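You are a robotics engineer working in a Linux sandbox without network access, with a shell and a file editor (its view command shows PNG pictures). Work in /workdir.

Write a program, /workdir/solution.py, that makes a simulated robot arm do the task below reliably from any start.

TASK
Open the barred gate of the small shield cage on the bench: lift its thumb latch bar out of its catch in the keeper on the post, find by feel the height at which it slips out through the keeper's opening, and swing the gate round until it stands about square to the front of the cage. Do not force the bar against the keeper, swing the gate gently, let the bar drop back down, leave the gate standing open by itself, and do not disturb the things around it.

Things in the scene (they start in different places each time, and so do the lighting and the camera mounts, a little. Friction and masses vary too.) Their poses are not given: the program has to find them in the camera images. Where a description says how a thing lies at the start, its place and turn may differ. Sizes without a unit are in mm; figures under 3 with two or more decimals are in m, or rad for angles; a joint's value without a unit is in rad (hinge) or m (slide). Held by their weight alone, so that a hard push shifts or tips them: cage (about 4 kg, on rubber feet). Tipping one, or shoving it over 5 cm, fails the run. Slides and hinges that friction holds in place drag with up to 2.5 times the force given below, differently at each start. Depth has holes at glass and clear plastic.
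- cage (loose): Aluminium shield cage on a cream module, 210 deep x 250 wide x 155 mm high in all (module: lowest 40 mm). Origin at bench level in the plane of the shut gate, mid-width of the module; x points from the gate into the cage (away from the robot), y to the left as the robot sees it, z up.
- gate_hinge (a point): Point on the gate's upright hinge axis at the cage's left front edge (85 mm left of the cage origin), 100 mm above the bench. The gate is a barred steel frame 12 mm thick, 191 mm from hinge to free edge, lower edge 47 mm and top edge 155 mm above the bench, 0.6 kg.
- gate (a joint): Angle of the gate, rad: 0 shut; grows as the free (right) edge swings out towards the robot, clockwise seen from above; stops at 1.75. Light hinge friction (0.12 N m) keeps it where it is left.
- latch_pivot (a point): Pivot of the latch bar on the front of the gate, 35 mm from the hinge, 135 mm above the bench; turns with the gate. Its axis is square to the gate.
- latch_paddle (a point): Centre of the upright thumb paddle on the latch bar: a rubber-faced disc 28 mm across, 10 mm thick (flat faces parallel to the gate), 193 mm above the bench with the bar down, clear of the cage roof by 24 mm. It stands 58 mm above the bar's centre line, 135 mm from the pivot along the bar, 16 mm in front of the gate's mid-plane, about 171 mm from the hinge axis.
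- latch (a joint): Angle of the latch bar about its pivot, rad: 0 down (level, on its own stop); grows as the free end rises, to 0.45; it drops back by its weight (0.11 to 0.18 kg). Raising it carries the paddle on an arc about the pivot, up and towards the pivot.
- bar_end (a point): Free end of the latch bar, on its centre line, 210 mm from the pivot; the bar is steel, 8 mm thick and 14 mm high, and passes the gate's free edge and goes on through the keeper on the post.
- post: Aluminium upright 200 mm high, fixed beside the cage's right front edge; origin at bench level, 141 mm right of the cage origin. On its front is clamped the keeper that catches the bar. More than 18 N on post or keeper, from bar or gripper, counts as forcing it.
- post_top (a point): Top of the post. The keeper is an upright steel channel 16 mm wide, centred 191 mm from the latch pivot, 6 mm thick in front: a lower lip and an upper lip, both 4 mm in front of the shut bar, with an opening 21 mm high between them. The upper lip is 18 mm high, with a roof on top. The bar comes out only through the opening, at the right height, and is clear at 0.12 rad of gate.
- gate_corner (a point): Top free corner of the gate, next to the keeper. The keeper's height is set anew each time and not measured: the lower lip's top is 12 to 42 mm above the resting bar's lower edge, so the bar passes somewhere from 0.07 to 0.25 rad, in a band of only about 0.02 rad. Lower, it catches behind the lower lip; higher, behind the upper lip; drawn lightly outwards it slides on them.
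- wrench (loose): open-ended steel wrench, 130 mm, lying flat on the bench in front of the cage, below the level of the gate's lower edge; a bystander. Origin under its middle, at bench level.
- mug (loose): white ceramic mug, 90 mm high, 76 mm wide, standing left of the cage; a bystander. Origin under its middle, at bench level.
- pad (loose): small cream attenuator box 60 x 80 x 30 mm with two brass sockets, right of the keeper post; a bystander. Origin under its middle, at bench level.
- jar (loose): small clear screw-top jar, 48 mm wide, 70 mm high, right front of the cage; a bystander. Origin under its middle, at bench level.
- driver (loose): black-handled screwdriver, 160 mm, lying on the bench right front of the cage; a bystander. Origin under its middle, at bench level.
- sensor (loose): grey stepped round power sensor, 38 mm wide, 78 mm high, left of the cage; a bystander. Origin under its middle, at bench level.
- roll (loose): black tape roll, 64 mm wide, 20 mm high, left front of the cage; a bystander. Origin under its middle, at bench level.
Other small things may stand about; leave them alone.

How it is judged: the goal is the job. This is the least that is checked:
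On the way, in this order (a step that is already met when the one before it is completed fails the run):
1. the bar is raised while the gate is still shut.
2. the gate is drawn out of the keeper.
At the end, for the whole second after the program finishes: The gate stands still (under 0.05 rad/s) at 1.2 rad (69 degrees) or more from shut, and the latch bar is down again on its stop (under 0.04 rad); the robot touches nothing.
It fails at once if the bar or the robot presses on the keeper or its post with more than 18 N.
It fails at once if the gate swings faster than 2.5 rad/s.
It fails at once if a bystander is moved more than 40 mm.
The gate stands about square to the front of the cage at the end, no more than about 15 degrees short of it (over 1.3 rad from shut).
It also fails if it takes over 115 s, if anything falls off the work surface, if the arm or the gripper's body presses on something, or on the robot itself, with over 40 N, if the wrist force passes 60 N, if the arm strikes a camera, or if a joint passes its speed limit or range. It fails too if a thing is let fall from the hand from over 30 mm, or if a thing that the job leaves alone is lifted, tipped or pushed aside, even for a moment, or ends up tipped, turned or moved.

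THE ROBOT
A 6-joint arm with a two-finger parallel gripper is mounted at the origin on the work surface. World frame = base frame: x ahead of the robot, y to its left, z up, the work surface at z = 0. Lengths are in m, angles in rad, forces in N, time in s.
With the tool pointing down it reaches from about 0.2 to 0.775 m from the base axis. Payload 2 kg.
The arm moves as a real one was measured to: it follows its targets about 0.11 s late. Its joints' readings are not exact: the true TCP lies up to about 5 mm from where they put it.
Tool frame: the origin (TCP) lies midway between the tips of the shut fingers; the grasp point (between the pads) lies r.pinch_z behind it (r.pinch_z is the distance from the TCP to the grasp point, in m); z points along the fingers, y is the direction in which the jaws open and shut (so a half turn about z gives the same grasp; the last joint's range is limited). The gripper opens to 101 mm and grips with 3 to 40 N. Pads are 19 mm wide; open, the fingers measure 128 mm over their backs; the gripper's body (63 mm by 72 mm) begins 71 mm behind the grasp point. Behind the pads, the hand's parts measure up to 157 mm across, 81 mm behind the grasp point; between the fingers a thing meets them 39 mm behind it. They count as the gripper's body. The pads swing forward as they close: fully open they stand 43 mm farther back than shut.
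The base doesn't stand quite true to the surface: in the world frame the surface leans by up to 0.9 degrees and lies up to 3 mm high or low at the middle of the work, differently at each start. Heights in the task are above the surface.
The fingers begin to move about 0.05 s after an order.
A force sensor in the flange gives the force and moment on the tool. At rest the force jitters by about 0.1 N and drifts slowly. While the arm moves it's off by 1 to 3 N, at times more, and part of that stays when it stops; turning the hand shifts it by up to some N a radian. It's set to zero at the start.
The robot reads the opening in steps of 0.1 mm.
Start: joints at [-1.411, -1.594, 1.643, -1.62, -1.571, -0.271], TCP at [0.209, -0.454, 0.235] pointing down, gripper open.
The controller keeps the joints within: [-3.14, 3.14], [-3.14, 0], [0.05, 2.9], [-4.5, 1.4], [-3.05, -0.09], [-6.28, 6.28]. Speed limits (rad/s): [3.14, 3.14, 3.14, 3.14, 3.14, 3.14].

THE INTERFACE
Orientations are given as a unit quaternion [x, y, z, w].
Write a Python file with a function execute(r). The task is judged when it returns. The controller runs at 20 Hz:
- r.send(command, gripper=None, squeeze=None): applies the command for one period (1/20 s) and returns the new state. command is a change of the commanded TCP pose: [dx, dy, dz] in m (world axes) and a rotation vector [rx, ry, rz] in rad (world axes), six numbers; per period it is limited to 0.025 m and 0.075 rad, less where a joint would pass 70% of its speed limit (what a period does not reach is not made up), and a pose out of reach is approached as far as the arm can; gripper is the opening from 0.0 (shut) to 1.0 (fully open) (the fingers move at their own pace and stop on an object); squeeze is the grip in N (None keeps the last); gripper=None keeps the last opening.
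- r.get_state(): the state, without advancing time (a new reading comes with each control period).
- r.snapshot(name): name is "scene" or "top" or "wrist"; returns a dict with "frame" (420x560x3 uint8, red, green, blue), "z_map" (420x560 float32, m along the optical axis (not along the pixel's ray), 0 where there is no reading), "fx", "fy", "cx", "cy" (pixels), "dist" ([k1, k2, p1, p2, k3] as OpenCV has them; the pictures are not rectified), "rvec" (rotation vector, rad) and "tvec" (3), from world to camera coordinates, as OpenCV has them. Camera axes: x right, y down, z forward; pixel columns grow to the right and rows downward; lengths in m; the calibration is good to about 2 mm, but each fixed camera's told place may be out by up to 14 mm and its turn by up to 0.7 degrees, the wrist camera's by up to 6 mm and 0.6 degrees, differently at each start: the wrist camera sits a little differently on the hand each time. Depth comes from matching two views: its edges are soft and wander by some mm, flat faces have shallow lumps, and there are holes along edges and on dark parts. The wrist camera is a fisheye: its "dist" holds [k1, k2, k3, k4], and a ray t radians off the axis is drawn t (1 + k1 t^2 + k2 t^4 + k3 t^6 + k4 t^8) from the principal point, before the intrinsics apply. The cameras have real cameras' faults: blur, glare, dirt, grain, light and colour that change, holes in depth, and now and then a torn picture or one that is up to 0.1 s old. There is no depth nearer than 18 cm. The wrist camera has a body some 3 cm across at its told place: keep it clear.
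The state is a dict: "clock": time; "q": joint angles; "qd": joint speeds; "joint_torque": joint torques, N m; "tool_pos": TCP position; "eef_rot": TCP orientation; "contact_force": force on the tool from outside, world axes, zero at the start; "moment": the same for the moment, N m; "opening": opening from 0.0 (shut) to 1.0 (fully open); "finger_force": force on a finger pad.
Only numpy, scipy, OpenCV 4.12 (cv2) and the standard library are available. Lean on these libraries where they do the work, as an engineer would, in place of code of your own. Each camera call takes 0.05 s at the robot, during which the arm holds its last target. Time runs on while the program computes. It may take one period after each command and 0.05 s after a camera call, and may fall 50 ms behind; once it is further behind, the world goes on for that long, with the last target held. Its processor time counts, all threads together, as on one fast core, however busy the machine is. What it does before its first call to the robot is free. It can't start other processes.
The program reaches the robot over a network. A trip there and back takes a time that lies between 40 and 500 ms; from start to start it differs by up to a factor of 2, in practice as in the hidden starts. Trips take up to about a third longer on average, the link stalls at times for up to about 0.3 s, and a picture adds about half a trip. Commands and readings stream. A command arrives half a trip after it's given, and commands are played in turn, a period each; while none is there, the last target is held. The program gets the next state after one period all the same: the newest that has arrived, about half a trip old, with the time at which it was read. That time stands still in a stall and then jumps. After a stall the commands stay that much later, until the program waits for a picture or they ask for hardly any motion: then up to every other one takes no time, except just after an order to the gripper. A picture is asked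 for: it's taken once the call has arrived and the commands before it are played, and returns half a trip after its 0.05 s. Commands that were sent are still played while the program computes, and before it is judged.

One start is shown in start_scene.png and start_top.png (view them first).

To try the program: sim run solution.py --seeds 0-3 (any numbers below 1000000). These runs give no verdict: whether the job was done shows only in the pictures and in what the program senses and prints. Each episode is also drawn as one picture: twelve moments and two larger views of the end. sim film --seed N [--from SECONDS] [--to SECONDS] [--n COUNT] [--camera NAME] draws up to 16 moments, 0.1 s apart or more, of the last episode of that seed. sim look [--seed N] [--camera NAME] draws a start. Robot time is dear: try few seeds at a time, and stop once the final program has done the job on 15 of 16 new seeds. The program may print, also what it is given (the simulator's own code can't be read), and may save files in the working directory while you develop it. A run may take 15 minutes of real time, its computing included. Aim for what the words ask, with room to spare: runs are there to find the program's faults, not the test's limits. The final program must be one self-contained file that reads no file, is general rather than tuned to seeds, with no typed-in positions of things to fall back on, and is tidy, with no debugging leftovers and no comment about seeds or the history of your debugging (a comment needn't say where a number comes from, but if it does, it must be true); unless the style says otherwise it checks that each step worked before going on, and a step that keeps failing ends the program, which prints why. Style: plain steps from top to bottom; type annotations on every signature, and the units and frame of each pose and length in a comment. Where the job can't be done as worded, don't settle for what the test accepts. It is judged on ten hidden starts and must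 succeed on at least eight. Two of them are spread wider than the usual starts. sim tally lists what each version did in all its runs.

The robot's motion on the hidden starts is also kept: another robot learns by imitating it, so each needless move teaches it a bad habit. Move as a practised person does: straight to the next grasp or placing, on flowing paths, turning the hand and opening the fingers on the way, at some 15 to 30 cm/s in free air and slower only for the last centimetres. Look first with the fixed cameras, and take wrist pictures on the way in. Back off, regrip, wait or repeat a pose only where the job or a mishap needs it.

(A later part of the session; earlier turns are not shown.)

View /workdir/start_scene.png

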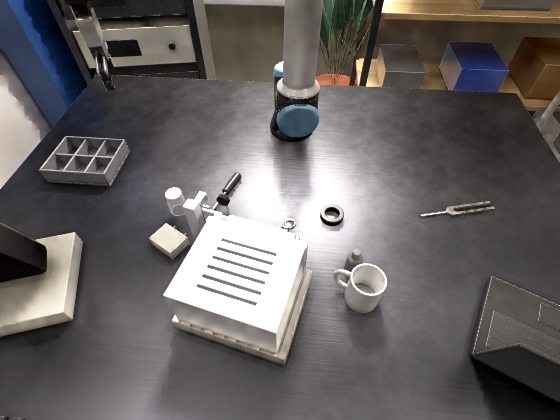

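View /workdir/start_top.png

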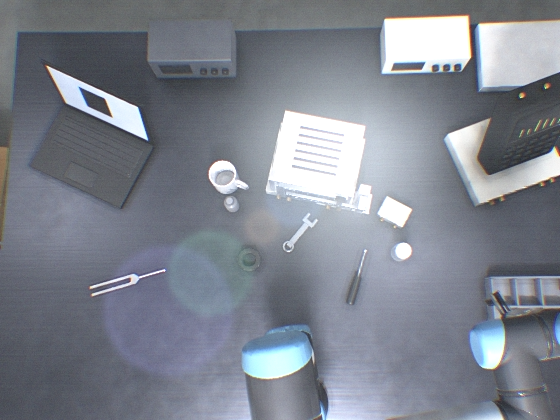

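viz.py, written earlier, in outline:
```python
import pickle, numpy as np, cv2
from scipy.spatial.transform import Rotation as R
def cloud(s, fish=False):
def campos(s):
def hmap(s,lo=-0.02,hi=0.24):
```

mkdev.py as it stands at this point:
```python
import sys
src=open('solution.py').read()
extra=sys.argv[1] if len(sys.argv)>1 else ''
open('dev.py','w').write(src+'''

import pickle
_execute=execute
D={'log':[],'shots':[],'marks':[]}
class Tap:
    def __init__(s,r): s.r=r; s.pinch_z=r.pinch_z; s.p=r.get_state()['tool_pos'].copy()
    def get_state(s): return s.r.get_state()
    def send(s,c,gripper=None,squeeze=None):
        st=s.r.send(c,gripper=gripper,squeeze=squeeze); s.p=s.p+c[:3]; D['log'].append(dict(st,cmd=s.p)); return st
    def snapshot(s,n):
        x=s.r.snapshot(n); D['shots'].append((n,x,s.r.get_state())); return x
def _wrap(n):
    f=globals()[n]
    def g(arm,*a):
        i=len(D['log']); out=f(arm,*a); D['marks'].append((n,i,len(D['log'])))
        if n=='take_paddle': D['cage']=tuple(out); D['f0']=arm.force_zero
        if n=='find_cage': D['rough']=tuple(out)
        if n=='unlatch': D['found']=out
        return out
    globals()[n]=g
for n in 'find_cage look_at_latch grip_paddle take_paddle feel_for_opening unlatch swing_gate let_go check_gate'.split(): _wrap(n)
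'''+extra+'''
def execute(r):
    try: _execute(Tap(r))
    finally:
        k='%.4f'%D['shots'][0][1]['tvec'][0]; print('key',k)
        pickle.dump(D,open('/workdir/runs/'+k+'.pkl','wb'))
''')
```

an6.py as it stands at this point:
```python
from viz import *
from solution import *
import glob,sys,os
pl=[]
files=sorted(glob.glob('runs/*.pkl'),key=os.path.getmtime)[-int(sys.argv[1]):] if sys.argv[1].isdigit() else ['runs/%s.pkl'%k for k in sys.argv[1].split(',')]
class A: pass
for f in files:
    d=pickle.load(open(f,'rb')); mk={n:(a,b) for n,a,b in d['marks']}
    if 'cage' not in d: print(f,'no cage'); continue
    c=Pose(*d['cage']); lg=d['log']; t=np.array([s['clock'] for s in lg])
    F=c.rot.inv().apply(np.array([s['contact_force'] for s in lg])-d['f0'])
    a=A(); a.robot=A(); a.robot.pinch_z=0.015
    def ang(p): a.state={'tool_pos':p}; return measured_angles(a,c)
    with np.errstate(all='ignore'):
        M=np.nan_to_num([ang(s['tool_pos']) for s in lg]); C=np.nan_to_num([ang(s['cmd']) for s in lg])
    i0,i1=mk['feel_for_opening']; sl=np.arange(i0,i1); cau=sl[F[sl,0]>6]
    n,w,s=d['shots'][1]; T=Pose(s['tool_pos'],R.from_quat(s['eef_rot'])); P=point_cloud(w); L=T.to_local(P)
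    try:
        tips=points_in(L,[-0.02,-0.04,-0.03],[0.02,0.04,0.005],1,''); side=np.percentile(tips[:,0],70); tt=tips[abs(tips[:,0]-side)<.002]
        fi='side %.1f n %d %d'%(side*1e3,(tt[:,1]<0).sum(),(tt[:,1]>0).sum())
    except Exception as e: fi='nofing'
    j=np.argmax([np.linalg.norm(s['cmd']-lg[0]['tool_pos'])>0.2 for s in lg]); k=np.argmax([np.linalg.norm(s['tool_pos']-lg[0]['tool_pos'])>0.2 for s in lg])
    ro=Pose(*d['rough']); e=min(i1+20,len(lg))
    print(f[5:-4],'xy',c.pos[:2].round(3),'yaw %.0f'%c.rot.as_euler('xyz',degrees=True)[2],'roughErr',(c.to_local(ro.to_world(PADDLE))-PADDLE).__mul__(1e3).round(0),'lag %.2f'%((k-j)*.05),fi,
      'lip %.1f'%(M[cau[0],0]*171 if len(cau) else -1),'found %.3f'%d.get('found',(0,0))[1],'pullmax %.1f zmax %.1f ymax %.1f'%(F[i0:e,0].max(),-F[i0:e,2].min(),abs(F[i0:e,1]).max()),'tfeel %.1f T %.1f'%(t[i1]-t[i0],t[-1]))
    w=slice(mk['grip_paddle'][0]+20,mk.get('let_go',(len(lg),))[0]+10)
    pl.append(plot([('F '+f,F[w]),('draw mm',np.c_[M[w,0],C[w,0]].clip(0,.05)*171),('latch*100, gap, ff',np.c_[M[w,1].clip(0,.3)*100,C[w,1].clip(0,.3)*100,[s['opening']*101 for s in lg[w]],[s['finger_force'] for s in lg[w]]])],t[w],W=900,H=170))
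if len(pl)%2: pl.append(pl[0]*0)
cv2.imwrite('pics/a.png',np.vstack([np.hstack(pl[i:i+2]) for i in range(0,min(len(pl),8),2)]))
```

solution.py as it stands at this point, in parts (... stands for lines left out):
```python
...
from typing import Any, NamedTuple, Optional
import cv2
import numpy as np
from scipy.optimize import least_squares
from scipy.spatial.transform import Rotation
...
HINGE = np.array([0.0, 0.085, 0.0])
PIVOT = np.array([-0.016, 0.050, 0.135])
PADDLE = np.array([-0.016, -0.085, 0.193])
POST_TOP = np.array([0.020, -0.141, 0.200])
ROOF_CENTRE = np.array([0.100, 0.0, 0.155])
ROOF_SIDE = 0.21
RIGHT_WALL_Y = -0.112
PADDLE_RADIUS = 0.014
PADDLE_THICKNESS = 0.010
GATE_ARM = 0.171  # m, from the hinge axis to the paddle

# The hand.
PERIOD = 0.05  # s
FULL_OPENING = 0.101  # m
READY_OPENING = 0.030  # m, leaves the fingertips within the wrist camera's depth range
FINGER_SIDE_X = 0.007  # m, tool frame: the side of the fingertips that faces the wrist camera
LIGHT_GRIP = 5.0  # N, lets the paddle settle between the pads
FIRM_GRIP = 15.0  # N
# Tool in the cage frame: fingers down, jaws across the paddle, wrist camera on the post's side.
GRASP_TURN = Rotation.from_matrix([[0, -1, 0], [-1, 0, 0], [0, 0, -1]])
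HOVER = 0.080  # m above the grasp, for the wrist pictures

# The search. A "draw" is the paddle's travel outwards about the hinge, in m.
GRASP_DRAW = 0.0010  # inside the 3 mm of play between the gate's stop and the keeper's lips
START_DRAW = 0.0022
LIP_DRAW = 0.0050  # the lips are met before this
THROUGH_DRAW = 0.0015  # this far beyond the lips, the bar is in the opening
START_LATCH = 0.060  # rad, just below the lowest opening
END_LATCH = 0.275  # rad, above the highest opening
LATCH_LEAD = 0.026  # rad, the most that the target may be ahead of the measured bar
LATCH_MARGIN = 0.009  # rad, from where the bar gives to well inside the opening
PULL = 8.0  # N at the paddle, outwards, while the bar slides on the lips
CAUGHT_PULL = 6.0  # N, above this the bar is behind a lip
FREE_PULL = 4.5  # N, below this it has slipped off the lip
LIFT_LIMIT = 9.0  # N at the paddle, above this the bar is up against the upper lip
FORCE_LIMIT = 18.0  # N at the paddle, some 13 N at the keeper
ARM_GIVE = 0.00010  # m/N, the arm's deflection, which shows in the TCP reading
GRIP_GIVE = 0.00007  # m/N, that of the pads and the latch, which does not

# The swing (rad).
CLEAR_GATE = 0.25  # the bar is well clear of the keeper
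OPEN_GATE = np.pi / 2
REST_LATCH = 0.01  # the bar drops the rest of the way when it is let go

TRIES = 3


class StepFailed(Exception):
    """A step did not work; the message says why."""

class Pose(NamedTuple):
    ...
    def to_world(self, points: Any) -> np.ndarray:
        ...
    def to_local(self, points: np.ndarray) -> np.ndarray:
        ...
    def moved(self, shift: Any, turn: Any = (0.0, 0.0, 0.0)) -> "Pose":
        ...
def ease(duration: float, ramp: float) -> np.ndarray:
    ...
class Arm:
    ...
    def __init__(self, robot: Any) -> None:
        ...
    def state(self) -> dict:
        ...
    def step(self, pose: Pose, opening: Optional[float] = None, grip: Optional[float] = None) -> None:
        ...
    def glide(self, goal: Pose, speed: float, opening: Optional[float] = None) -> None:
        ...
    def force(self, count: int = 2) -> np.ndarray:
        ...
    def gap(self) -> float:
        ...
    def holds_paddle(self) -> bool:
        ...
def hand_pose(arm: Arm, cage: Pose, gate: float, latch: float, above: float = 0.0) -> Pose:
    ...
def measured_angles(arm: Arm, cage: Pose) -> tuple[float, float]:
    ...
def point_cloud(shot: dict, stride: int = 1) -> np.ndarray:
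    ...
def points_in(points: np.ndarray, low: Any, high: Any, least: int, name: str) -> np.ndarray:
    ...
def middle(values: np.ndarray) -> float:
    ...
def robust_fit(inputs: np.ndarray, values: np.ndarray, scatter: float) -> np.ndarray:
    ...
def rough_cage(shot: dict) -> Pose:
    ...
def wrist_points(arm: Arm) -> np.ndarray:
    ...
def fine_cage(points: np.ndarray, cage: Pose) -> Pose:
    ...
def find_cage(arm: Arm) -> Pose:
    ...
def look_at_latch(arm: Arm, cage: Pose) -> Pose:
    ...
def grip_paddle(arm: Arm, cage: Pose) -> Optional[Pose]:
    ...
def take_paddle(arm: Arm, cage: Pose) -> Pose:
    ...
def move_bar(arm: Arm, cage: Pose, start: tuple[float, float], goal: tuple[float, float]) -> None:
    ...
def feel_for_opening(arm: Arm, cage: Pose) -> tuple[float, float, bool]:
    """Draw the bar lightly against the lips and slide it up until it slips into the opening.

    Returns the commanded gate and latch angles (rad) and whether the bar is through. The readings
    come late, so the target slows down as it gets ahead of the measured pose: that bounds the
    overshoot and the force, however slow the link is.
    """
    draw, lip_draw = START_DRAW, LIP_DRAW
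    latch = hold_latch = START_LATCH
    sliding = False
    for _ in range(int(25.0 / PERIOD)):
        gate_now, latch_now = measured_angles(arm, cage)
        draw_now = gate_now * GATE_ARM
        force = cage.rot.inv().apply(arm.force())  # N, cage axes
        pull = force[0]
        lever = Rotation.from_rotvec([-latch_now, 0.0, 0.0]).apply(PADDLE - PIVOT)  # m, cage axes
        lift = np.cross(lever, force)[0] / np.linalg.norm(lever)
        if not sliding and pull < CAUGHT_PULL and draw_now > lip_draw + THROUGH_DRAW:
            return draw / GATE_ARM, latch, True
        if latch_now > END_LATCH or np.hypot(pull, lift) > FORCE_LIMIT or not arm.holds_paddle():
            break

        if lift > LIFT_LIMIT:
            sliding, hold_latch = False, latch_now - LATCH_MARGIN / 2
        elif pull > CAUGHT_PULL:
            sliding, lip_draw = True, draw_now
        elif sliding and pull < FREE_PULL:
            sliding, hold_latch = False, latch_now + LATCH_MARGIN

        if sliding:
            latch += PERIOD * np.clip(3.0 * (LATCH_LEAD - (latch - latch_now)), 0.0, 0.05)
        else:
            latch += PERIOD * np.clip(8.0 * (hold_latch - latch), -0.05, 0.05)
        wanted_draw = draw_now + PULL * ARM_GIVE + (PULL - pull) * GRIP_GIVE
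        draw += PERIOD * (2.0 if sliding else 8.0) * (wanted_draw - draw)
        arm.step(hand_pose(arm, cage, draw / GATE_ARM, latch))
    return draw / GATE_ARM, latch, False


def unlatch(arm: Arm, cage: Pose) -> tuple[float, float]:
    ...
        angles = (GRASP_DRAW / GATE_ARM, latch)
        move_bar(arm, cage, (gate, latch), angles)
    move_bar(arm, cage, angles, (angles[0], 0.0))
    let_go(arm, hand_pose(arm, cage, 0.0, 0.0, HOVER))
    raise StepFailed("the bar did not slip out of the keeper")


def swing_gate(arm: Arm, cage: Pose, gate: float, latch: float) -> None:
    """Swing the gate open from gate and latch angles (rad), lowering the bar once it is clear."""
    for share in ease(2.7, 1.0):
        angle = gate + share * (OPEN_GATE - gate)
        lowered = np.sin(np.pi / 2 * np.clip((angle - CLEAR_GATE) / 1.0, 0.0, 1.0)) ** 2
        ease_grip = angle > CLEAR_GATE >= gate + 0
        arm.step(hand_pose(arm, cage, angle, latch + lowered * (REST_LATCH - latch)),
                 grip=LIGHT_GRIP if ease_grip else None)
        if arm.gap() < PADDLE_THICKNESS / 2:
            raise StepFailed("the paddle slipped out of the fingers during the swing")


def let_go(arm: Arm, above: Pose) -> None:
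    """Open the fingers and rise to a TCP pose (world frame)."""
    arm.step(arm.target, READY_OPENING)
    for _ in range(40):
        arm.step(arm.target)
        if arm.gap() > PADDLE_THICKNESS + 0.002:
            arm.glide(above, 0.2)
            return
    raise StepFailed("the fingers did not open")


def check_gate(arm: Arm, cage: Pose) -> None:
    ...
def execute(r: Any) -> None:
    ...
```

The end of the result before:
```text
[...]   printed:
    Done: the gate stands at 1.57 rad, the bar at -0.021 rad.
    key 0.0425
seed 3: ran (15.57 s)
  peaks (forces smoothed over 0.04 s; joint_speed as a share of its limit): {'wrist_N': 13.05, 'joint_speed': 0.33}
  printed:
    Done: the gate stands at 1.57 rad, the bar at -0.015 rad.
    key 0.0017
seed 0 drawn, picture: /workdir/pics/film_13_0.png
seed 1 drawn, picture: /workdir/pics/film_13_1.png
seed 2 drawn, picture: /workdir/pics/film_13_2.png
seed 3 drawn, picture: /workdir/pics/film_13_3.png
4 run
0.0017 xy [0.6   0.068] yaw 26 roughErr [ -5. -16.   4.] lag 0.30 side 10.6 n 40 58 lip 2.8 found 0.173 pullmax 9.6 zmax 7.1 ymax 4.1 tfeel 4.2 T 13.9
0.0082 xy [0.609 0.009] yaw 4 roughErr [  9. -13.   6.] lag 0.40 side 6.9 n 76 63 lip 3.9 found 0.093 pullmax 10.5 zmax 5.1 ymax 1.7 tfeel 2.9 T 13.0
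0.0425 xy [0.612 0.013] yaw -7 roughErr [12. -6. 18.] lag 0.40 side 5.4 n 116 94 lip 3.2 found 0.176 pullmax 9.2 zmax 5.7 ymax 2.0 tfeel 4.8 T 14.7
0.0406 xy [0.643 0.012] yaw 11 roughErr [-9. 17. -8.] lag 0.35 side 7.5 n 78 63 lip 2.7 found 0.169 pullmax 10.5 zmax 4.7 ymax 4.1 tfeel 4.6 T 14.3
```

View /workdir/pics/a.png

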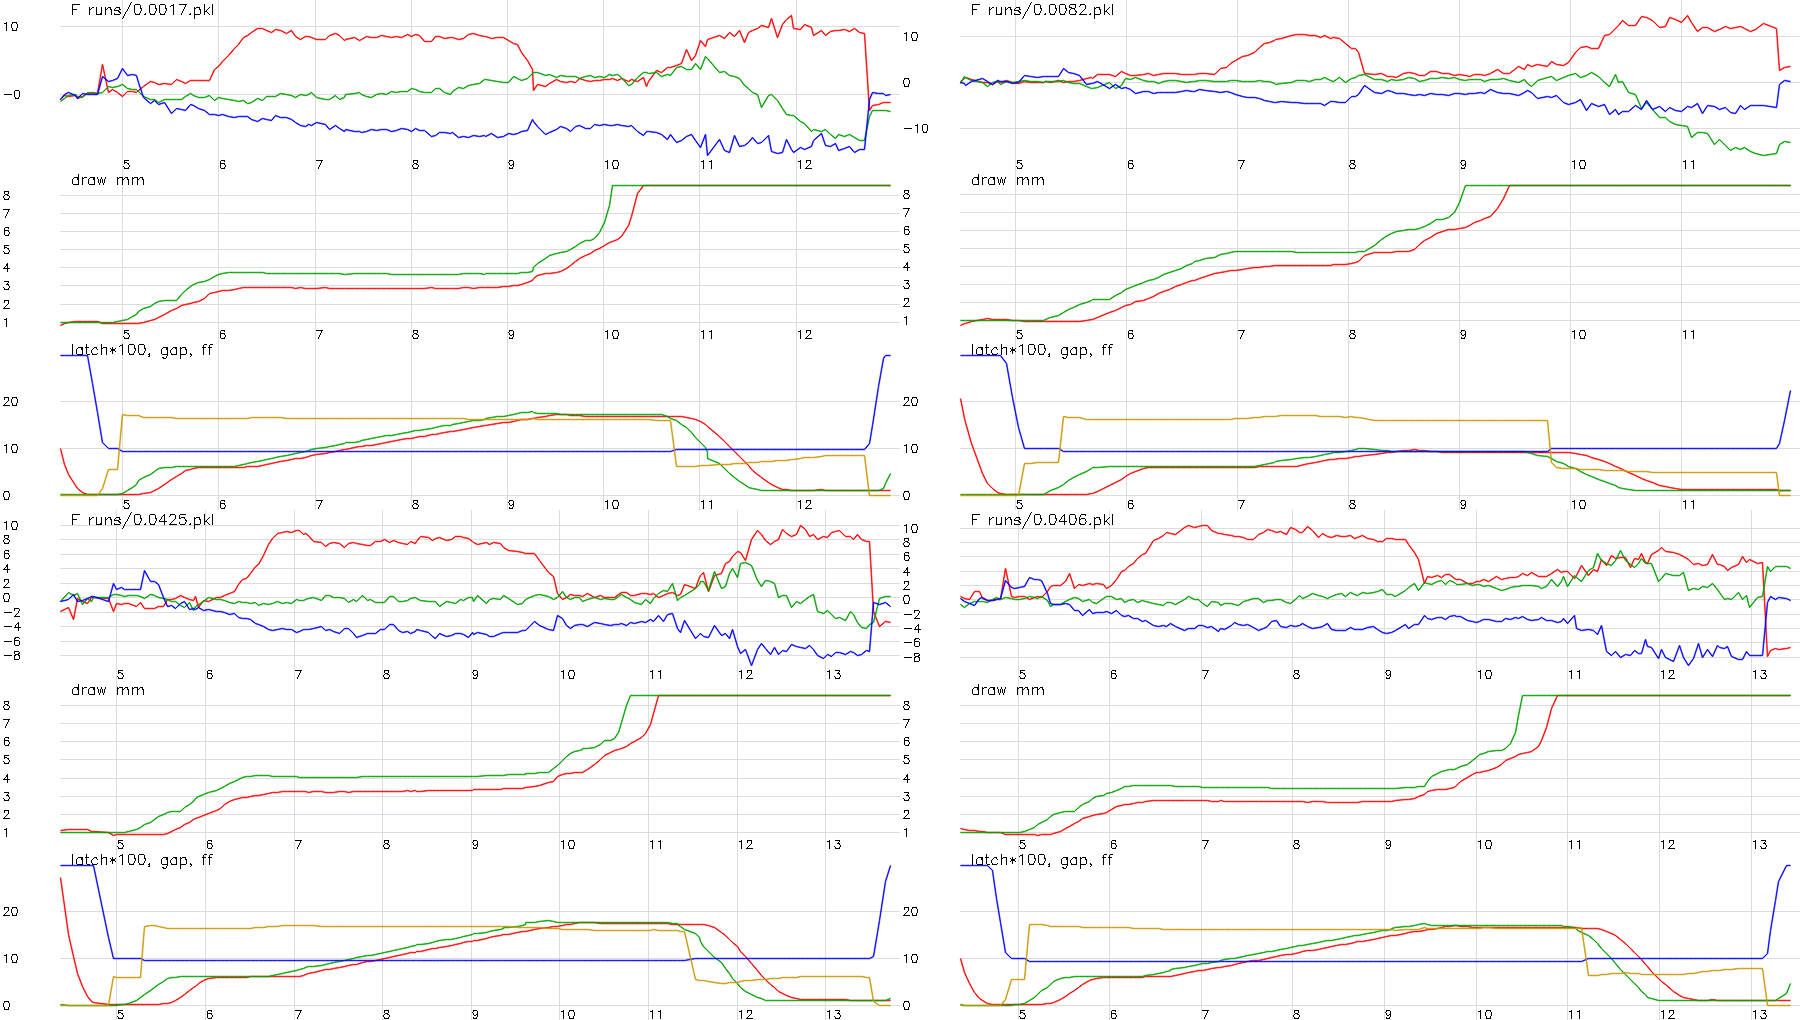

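```bash
cd /workdir; cat > an7.py <<'E'
from viz import *
from solution import *
import glob,sys,os
for f in sorted(glob.glob('runs/*.pkl'),key=os.path.getmtime)[-int(sys.argv[1]):]:
    d=pickle.load(open(f,'rb'))
    if 'cage' not in d: continue
    c=Pose(*d['cage']); sw=c.moved(HINGE,[0,0,-OPEN_GATE]).moved(-HINGE); out=[]
    for (n,w,s),fr in ((d['shots'][1],c),(d['shots'][-1],sw)):
        T=Pose(s['tool_pos'],R.from_quat(s['eef_rot'])); P=point_cloud(w)
        tips=points_in(T.to_local(P),[-0.02,-0.04,-0.03],[0.02,0.04,0.005],1,''); side=np.percentile(tips[:,0],70)
        L=fr.to_local(P-T.rot.apply([side-FINGER_SIDE_X,0,0])); p=points_in(L,PADDLE-[.02,.025,.004],PADDLE+[.02,.025,.03],10,'')
        fit=least_squares(lambda x:np.hypot(p[:,1]-x[0],p[:,2]-x[1])-0.014,PADDLE[1:],loss='cauchy',f_scale=0.0005).x
        out.append(((fit-PADDLE[1:])*1e3).round(1)); 
    print(f,'side %.1f tipz %.1f'%(side*1e3,np.percentile(tips[:,2],75)*1e3),*out,c.rot.as_euler('xyz',degrees=True).round(2))
E
python3 an7.py 4
```

View /workdir/pics/film_13_3.png

```text
runs/0.0017.pkl side 10.7 tipz -12.2 [ 0.  -0.4] [ 0.  -2.3] [ 0.56 -0.87 26.17]
runs/0.0082.pkl side 6.7 tipz -11.7 [ 0.6 -0.1] [ 4.5 -1.1] [ 1.03 -0.25  4.26]
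runs/0.0425.pkl side 5.2 tipz -10.6 [-0.7 -0.4] [ 3.6 -2.9] [ 0.83  0.63 -6.98]
runs/0.0406.pkl side 7.4 tipz -11.4 [ 0.6 -0.3] [ 0.6 -1.6] [ 0.66  0.76 10.8 ]
```

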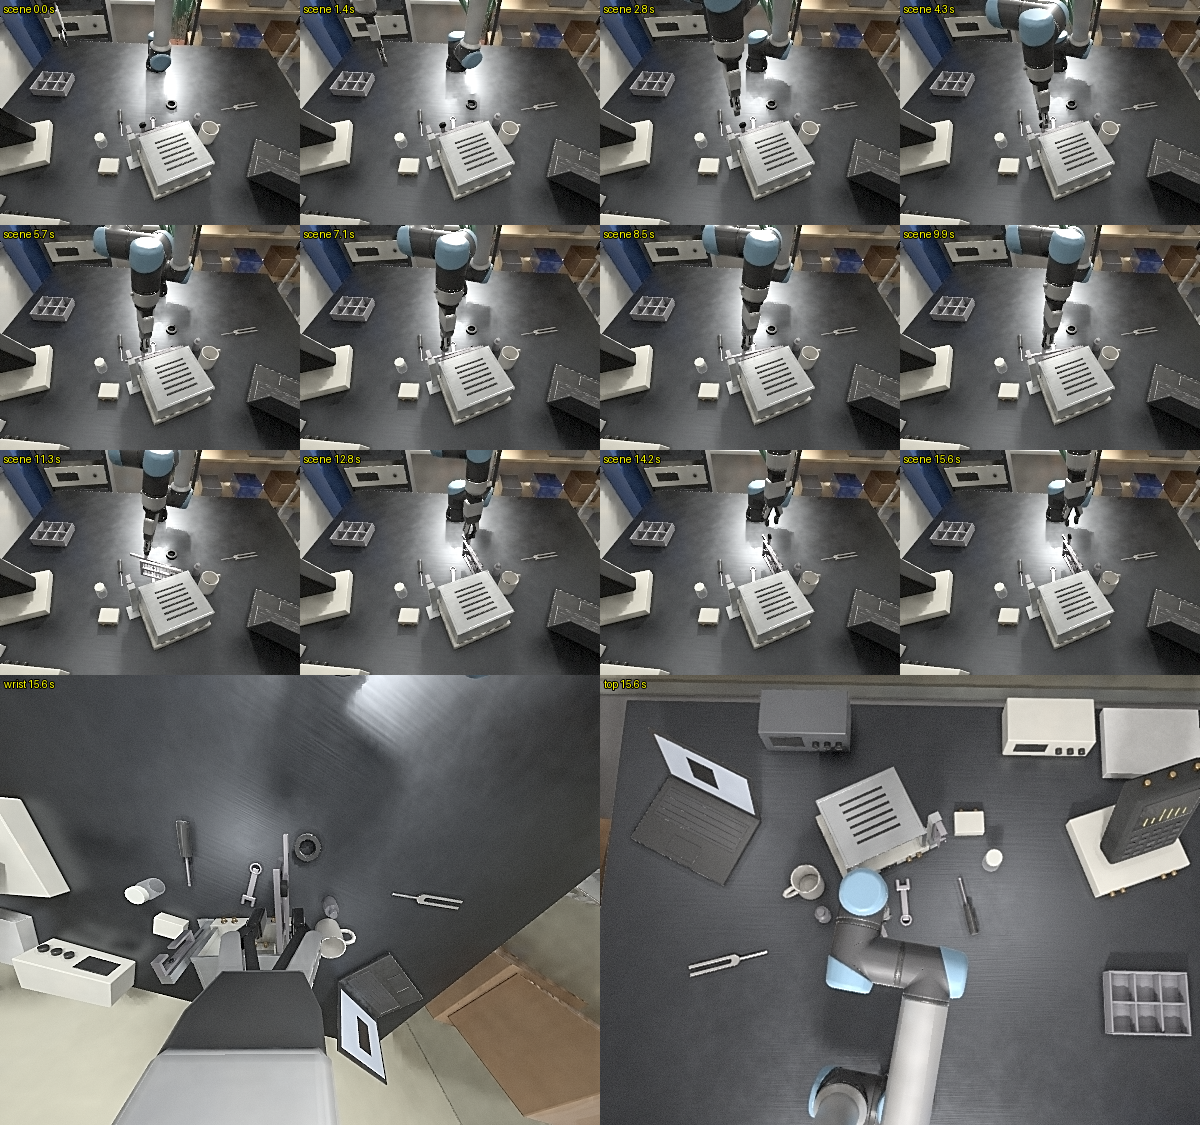

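```bash
cd /workdir; python3 - <<'E'
s=open('solution.py').read()
a=s.index('def swing_gate'); b=s.index('def let_go')
s=s[:a]+'''def swing_gate(arm: Arm, cage: Pose, gate: float, latch: float) -> None:
    """Swing the gate open in one sweep from gate and latch angles (rad).

    Once clear of the keeper the bar is lowered. Then the pads part a little and only guide the
    paddle, so that an error in the hinge's place cannot drag at the cage.
    """
    angles = gate + ease(2.7, 0.9) * (OPEN_GATE - gate)
    clear, down = np.searchsorted(angles, [CLEAR_GATE, BAR_DOWN_GATE])
    for index, angle in enumerate(angles):
        lowered = np.sin(np.pi / 2 * np.clip((index - clear) / (down - clear), 0.0, 1.0)) ** 2
        arm.step(hand_pose(arm, cage, angle, latch * (1.0 - lowered)),
                 opening=GUIDE_OPENING if index == down else None,
                 grip=LIGHT_GRIP if index == clear else None)
        if arm.gap() < PADDLE_THICKNESS / 2:
            raise StepFailed("the paddle slipped out of the fingers during the swing")


'''+s[b:]
s=s.replace('''CLEAR_GATE = 0.25  # the bar is well clear of the keeper
OPEN_GATE = np.pi / 2
REST_LATCH = 0.01  # the bar drops the rest of the way when it is let go
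''','''CLEAR_GATE = 0.17  # the bar is well clear of the keeper
BAR_DOWN_GATE = 0.75  # the bar is back on its stop
OPEN_GATE = np.pi / 2
''')
s=s.replace("FINGER_SIDE_X = 0.007 ","GUIDE_OPENING = 0.0125  # m, just wider than the paddle\nFINGER_SIDE_X = 0.0075 ")
s=s.replace("LIGHT_GRIP = 5.0","LIGHT_GRIP = 4.0").replace("THROUGH_DRAW = 0.0015","THROUGH_DRAW = 0.0012")
s=s.replace("if arm.gap() > PADDLE_THICKNESS + 0.002:","if arm.gap() > GUIDE_OPENING + 0.002:")
s=s.replace("draw += PERIOD * (2.0 if sliding else 8.0) * (wanted_draw - draw)","draw += PERIOD * min((2.5 if sliding else 6.0) * (wanted_draw - draw), 0.0025)")
open('solution.py','w').write(s)
s=open('an6.py').read()
s=s.replace("ro=Pose(*d","lev=R.from_rotvec(np.c_[-M[:,1],0*M]).apply(PADDLE-PIVOT); lift=np.cross(lev,F)[:,0]/0.147; F=np.c_[F,lift]\n    ro=Pose(*d").replace("'pullmax %.1f zmax","'pullmax %.1f liftmax").replace("-F[i0:e,2].min()","F[i0:e,3].max()")
open('an6.py','w').write(s)
E
python3 mkdev.py; sim run dev.py --seeds 4-11 | grep -v drawn; python3 an6.py 8; python3 an7.py 8
```

View /workdir/pics/a.png

```text
seed 4: ran (16.4 s)
  peaks (forces smoothed over 0.04 s; joint_speed as a share of its limit): {'wrist_N': 11.1, 'joint_speed': 0.35}
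  printed:
    Done: the gate stands at 1.56 rad, the bar at -0.016 rad.
    key -0.0207
seed 5: ran (15.64 s)
  peaks (forces smoothed over 0.04 s; joint_speed as a share of its limit): {'wrist_N': 11.25, 'joint_speed': 0.37}
  printed:
    Done: the gate stands at 1.56 rad, the bar at -0.015 rad.
    key 0.0452
seed 6: ran (15.28 s)
  peaks (forces smoothed over 0.04 s; joint_speed as a share of its limit): {'wrist_N': 12.6, 'joint_speed': 0.36}
  printed:
    Done: the gate stands at 1.56 rad, the bar at -0.021 rad.
    key -0.0197
seed 7: ran (13.37 s)
  peaks (forces smoothed over 0.04 s; joint_speed as a share of its limit): {'wrist_N': 12.77, 'joint_speed': 0.37}
  printed:
    Done: the gate stands at 1.57 rad, the bar at -0.027 rad.
    key -0.0328
seed 8: ran (14.2 s)
  peaks (forces smoothed over 0.04 s; joint_speed as a share of its limit): {'wrist_N': 10.75, 'joint_speed': 0.35}
  printed:
    Done: the gate stands at 1.57 rad, the bar at -0.028 rad.
    key 0.0242
seed 9: ran (15.52 s)
  peaks (forces smoothed over 0.04 s; joint_speed as a share of its limit): {'wrist_N': 10.33, 'joint_speed': 0.3}
  printed:
    Done: the gate stands at 1.56 rad, the bar at -0.014 rad.
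    key 0.0286
seed 10: ran (16.35 s)
  peaks (forces smoothed over 0.04 s; joint_speed as a share of its limit): {'wrist_N': 11.11, 'joint_speed': 0.38}
  printed:
    Done: the gate stands at 1.56 rad, the bar at -0.010 rad.
    key -0.0171
seed 11: ran (12.86 s)
  peaks (forces smoothed over 0.04 s; joint_speed as a share of its limit): {'wrist_N': 12.36, 'joint_speed': 0.39}
  printed:
    Done: the gate stands at 1.57 rad, the bar at -0.032 rad.
    key -0.0089
8 run
-0.0328 xy [0.597 0.065] yaw -32 roughErr [ 4. -9.  6.] lag 0.35 side 9.5 n 73 61 lip 2.7 found 0.077 pullmax 8.7 liftmax 4.3 ymax 4.5 tfeel 1.8 T 11.4
-0.0197 xy [0.664 0.127] yaw -3 roughErr [ -3. -11.  -8.] lag 0.45 side 9.8 n 40 46 lip 2.5 found 0.140 pullmax 9.9 liftmax 4.2 ymax 4.1 tfeel 3.5 T 13.5
0.0452 xy [0.589 0.141] yaw -2 roughErr [-3. -2. -0.] lag 0.30 side 14.1 n 86 69 lip 2.8 found 0.151 pullmax 9.5 liftmax 5.1 ymax 2.1 tfeel 3.8 T 13.9
-0.0207 xy [ 0.677 -0.023] yaw -8 roughErr [ -8. -13.  -6.] lag 0.30 side 9.6 n 110 103 lip 2.4 found 0.219 pullmax 10.6 liftmax 4.6 ymax 3.5 tfeel 5.0 T 14.6
0.0242 xy [0.601 0.113] yaw 18 roughErr [ -3. -12.   6.] lag 0.35 side 8.6 n 71 61 lip 2.7 found 0.093 pullmax 9.3 liftmax 4.2 ymax 3.5 tfeel 2.2 T 12.3
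0.0286 xy [ 0.57  -0.087] yaw 21 roughErr [12. -8. -2.] lag 0.40 side 10.8 n 64 54 lip 3.4 found 0.147 pullmax 8.8 liftmax 4.3 ymax 2.2 tfeel 4.1 T 13.8
-0.0089 xy [0.539 0.08 ] yaw -21 roughErr [-14. -10.   5.] lag 0.30 side 4.9 n 108 103 lip 1.4 found 0.088 pullmax 8.2 liftmax 2.2 ymax 7.9 tfeel 1.5 T 11.2
-0.0171 xy [ 0.603 -0.106] yaw -30 roughErr [ -4. -10.  -1.] lag 0.35 side 6.2 n 103 106 lip 2.9 found 0.208 pullmax 9.8 liftmax 5.5 ymax 1.9 tfeel 5.2 T 14.6
runs/-0.0328.pkl side 9.0 tipz -10.6 [ 0.5 -0.4] [ 5.6 -3.9] [  1.31   0.5  -31.71]
runs/-0.0197.pkl side 9.8 tipz -12.5 [ 0.9 -0.8] [ 5.2 -2.9] [ 0.63  0.88 -3.01]
runs/0.0452.pkl side 13.7 tipz -7.5 [ 1.2 -0.5] [ 3.9 -2.2] [ 1.05  0.47 -2.39]
runs/-0.0207.pkl side 9.5 tipz -6.2 [ 1.  -0.4] [ 5.6 -2.6] [ 0.47  0.67 -7.95]
runs/0.0242.pkl side 8.3 tipz -10.4 [ 0.3 -0.7] [ 3.4 -3.9] [ 0.57  1.08 18.29]
runs/0.0286.pkl side 10.8 tipz -11.6 [ 0.3 -0.8] [ 3.7 -1.9] [ 0.14  1.02 20.84]
runs/-0.0089.pkl side 4.7 tipz -9.8 [ 2.  -0.6] [ 6.4 -4.5] [  0.19   0.55 -20.98]
runs/-0.0171.pkl side 6.0 tipz -8.5 [-0.4 -0.8] [ 3.5 -1.6] [  0.22   0.74 -29.95]
```

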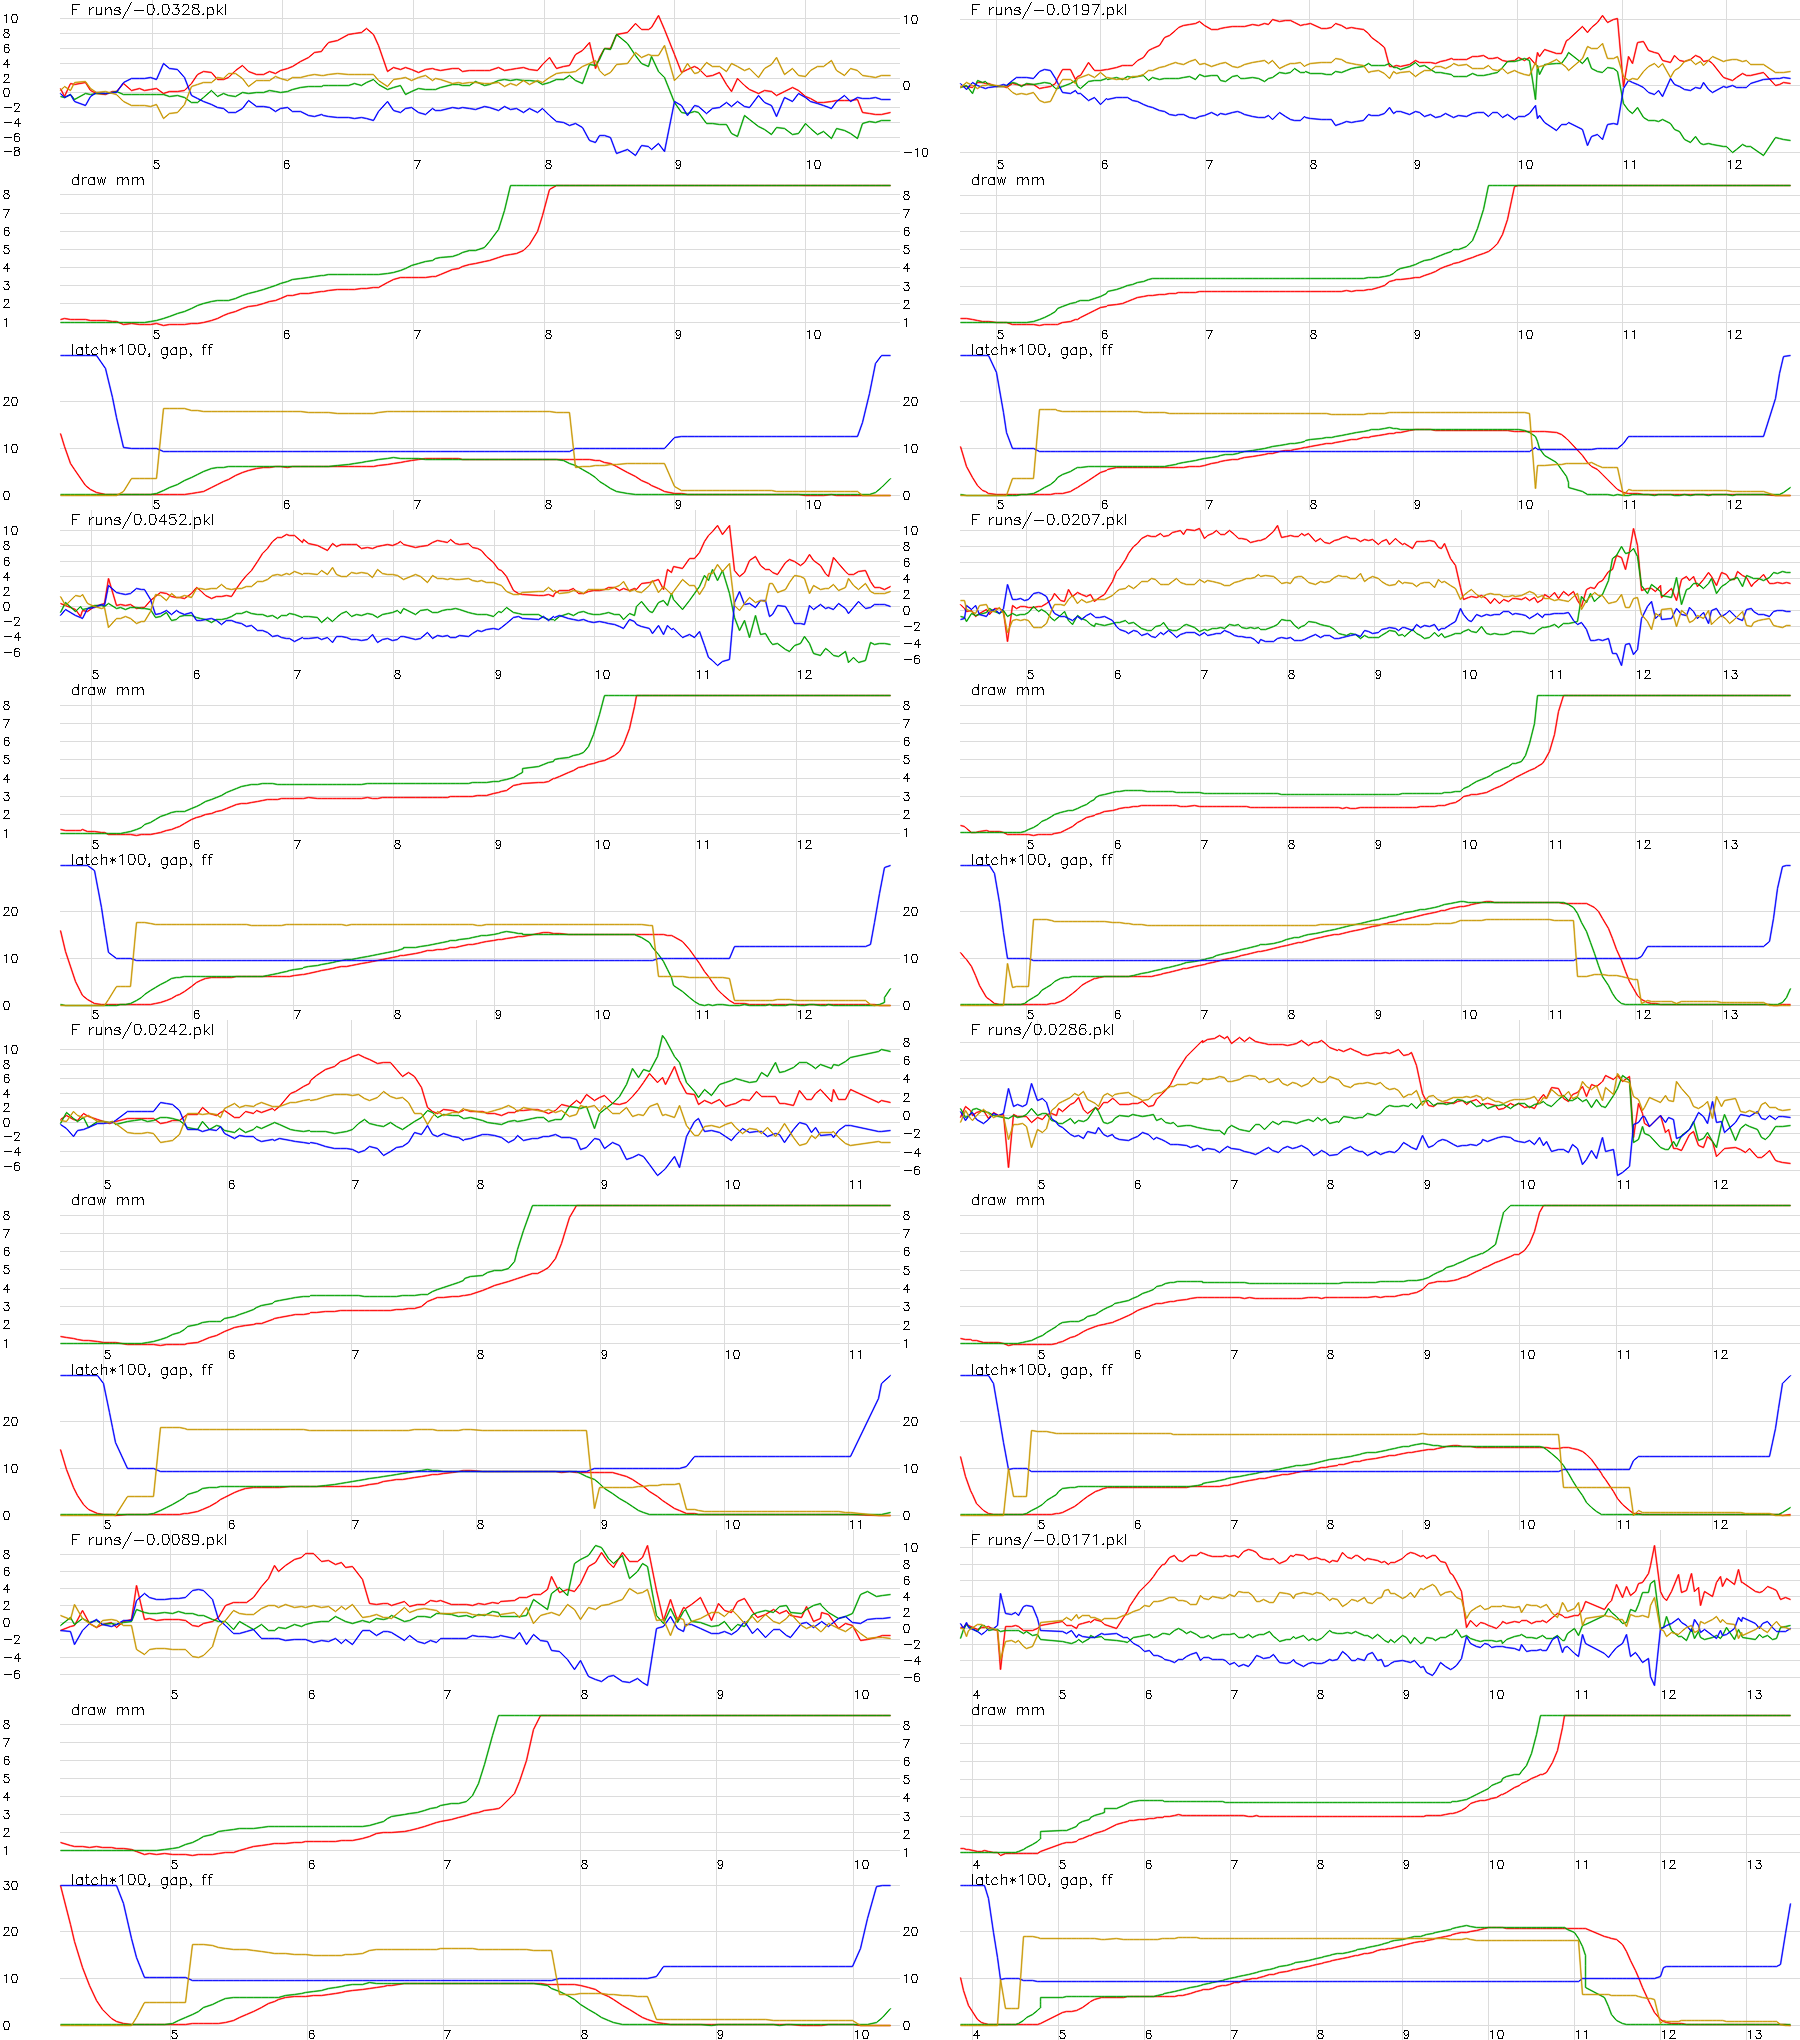

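```bash
cd /workdir; cat > an8.py <<'E'
from viz import *
from solution import *
import glob,sys,os
rows=[];ims=[]
for f in sorted(glob.glob('runs/*.pkl'),key=os.path.getmtime):
    d=pickle.load(open(f,'rb')); c=Pose(*d['cage']); yaw=c.rot.as_euler('xyz')[2]; c0=Pose(c.pos,R.from_euler('z',yaw)); o=[]
    for i,rad in ((0,.4),(1,.35),(-1,.35)):
        L=c0.to_local(point_cloud(d['shots'][i][1],3)); L=L[(abs(L[:,2])<0.03)&(np.hypot(L[:,0]+.1,L[:,1]+.1)<rad)]
        p=robust_fit(L[:,:2],L[:,2],0.002); o+=[np.degrees(p[1]),-np.degrees(p[0]),p[2]*1e3]
    o+=list(c.rot.as_euler('xyz',degrees=True)[:2]); rows.append(o); print(np.round(o,2))
    P,m=cloud(d['shots'][1][1]); L=c.to_local(P.reshape(-1,3)).reshape(420,560,3); h=np.where(L[...,2]>0.08,L[...,2]-.155,L[...,2])
    im=cv2.applyColorMap(np.clip(128+h*128/0.005,0,255).astype(np.uint8),cv2.COLORMAP_TURBO); im[~m]=0; ims.append(im[:300])
print(np.mean(rows,0).round(2),np.std(rows,0).round(2))
cv2.imwrite('pics/a.png',np.vstack([np.hstack(ims[i:i+3]) for i in (0,3,6)]))
E
python3 an8.py
```

View /workdir/pics/a.png

```text
[-0.51 -0.51  0.96  0.4  -0.89 -0.16 -0.18 -0.76 -0.78  0.56 -0.87]
[ 0.65  0.18  4.01  0.86 -0.18 -0.58  0.05  0.22 -0.53  1.03 -0.25]
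[ 0.75 -0.31 15.11  0.79  0.59 -1.19  0.86  0.31 -2.5   0.83  0.63]
[ 0.8   0.8  -7.08  0.5   0.85 -0.65  0.04  0.89 -1.08  0.66  0.76]
[ 1.1  -0.49  3.3   1.11  0.47 -1.13  0.54 -0.07 -0.82  1.31  0.5 ]
[-0.3   0.5  -8.12  0.42  0.78 -1.26 -0.21  0.79 -1.37  0.63  0.88]
[ 0.82  0.09 -1.65  0.85  0.52 -0.37  0.7   0.43 -1.22  1.05  0.47]
[-0.17  0.73 -6.42  0.15  0.64 -1.29 -0.44  0.65 -1.72  0.47  0.67]
[ 0.07  0.35  6.06  0.44  0.94 -1.07  0.49  0.56 -2.62  0.57  1.08]
[-0.24  0.53 -1.22 -0.04  0.96 -0.23  0.33  1.23 -1.95  0.14  1.02]
[-0.34 -0.02  4.69  0.03  0.45 -0.86  0.07 -0.2  -1.78  0.19  0.55]
[ 0.42  1.15  1.37  0.09  0.73 -0.35 -0.51  1.01 -0.5   0.22  0.74]
[ 0.25  0.25  0.92  0.47  0.49 -0.76  0.15  0.42 -1.41  0.64  0.51] [0.54 0.5  6.25 0.36 0.51 0.4  0.42 0.54 0.69 0.35 0.53]
```

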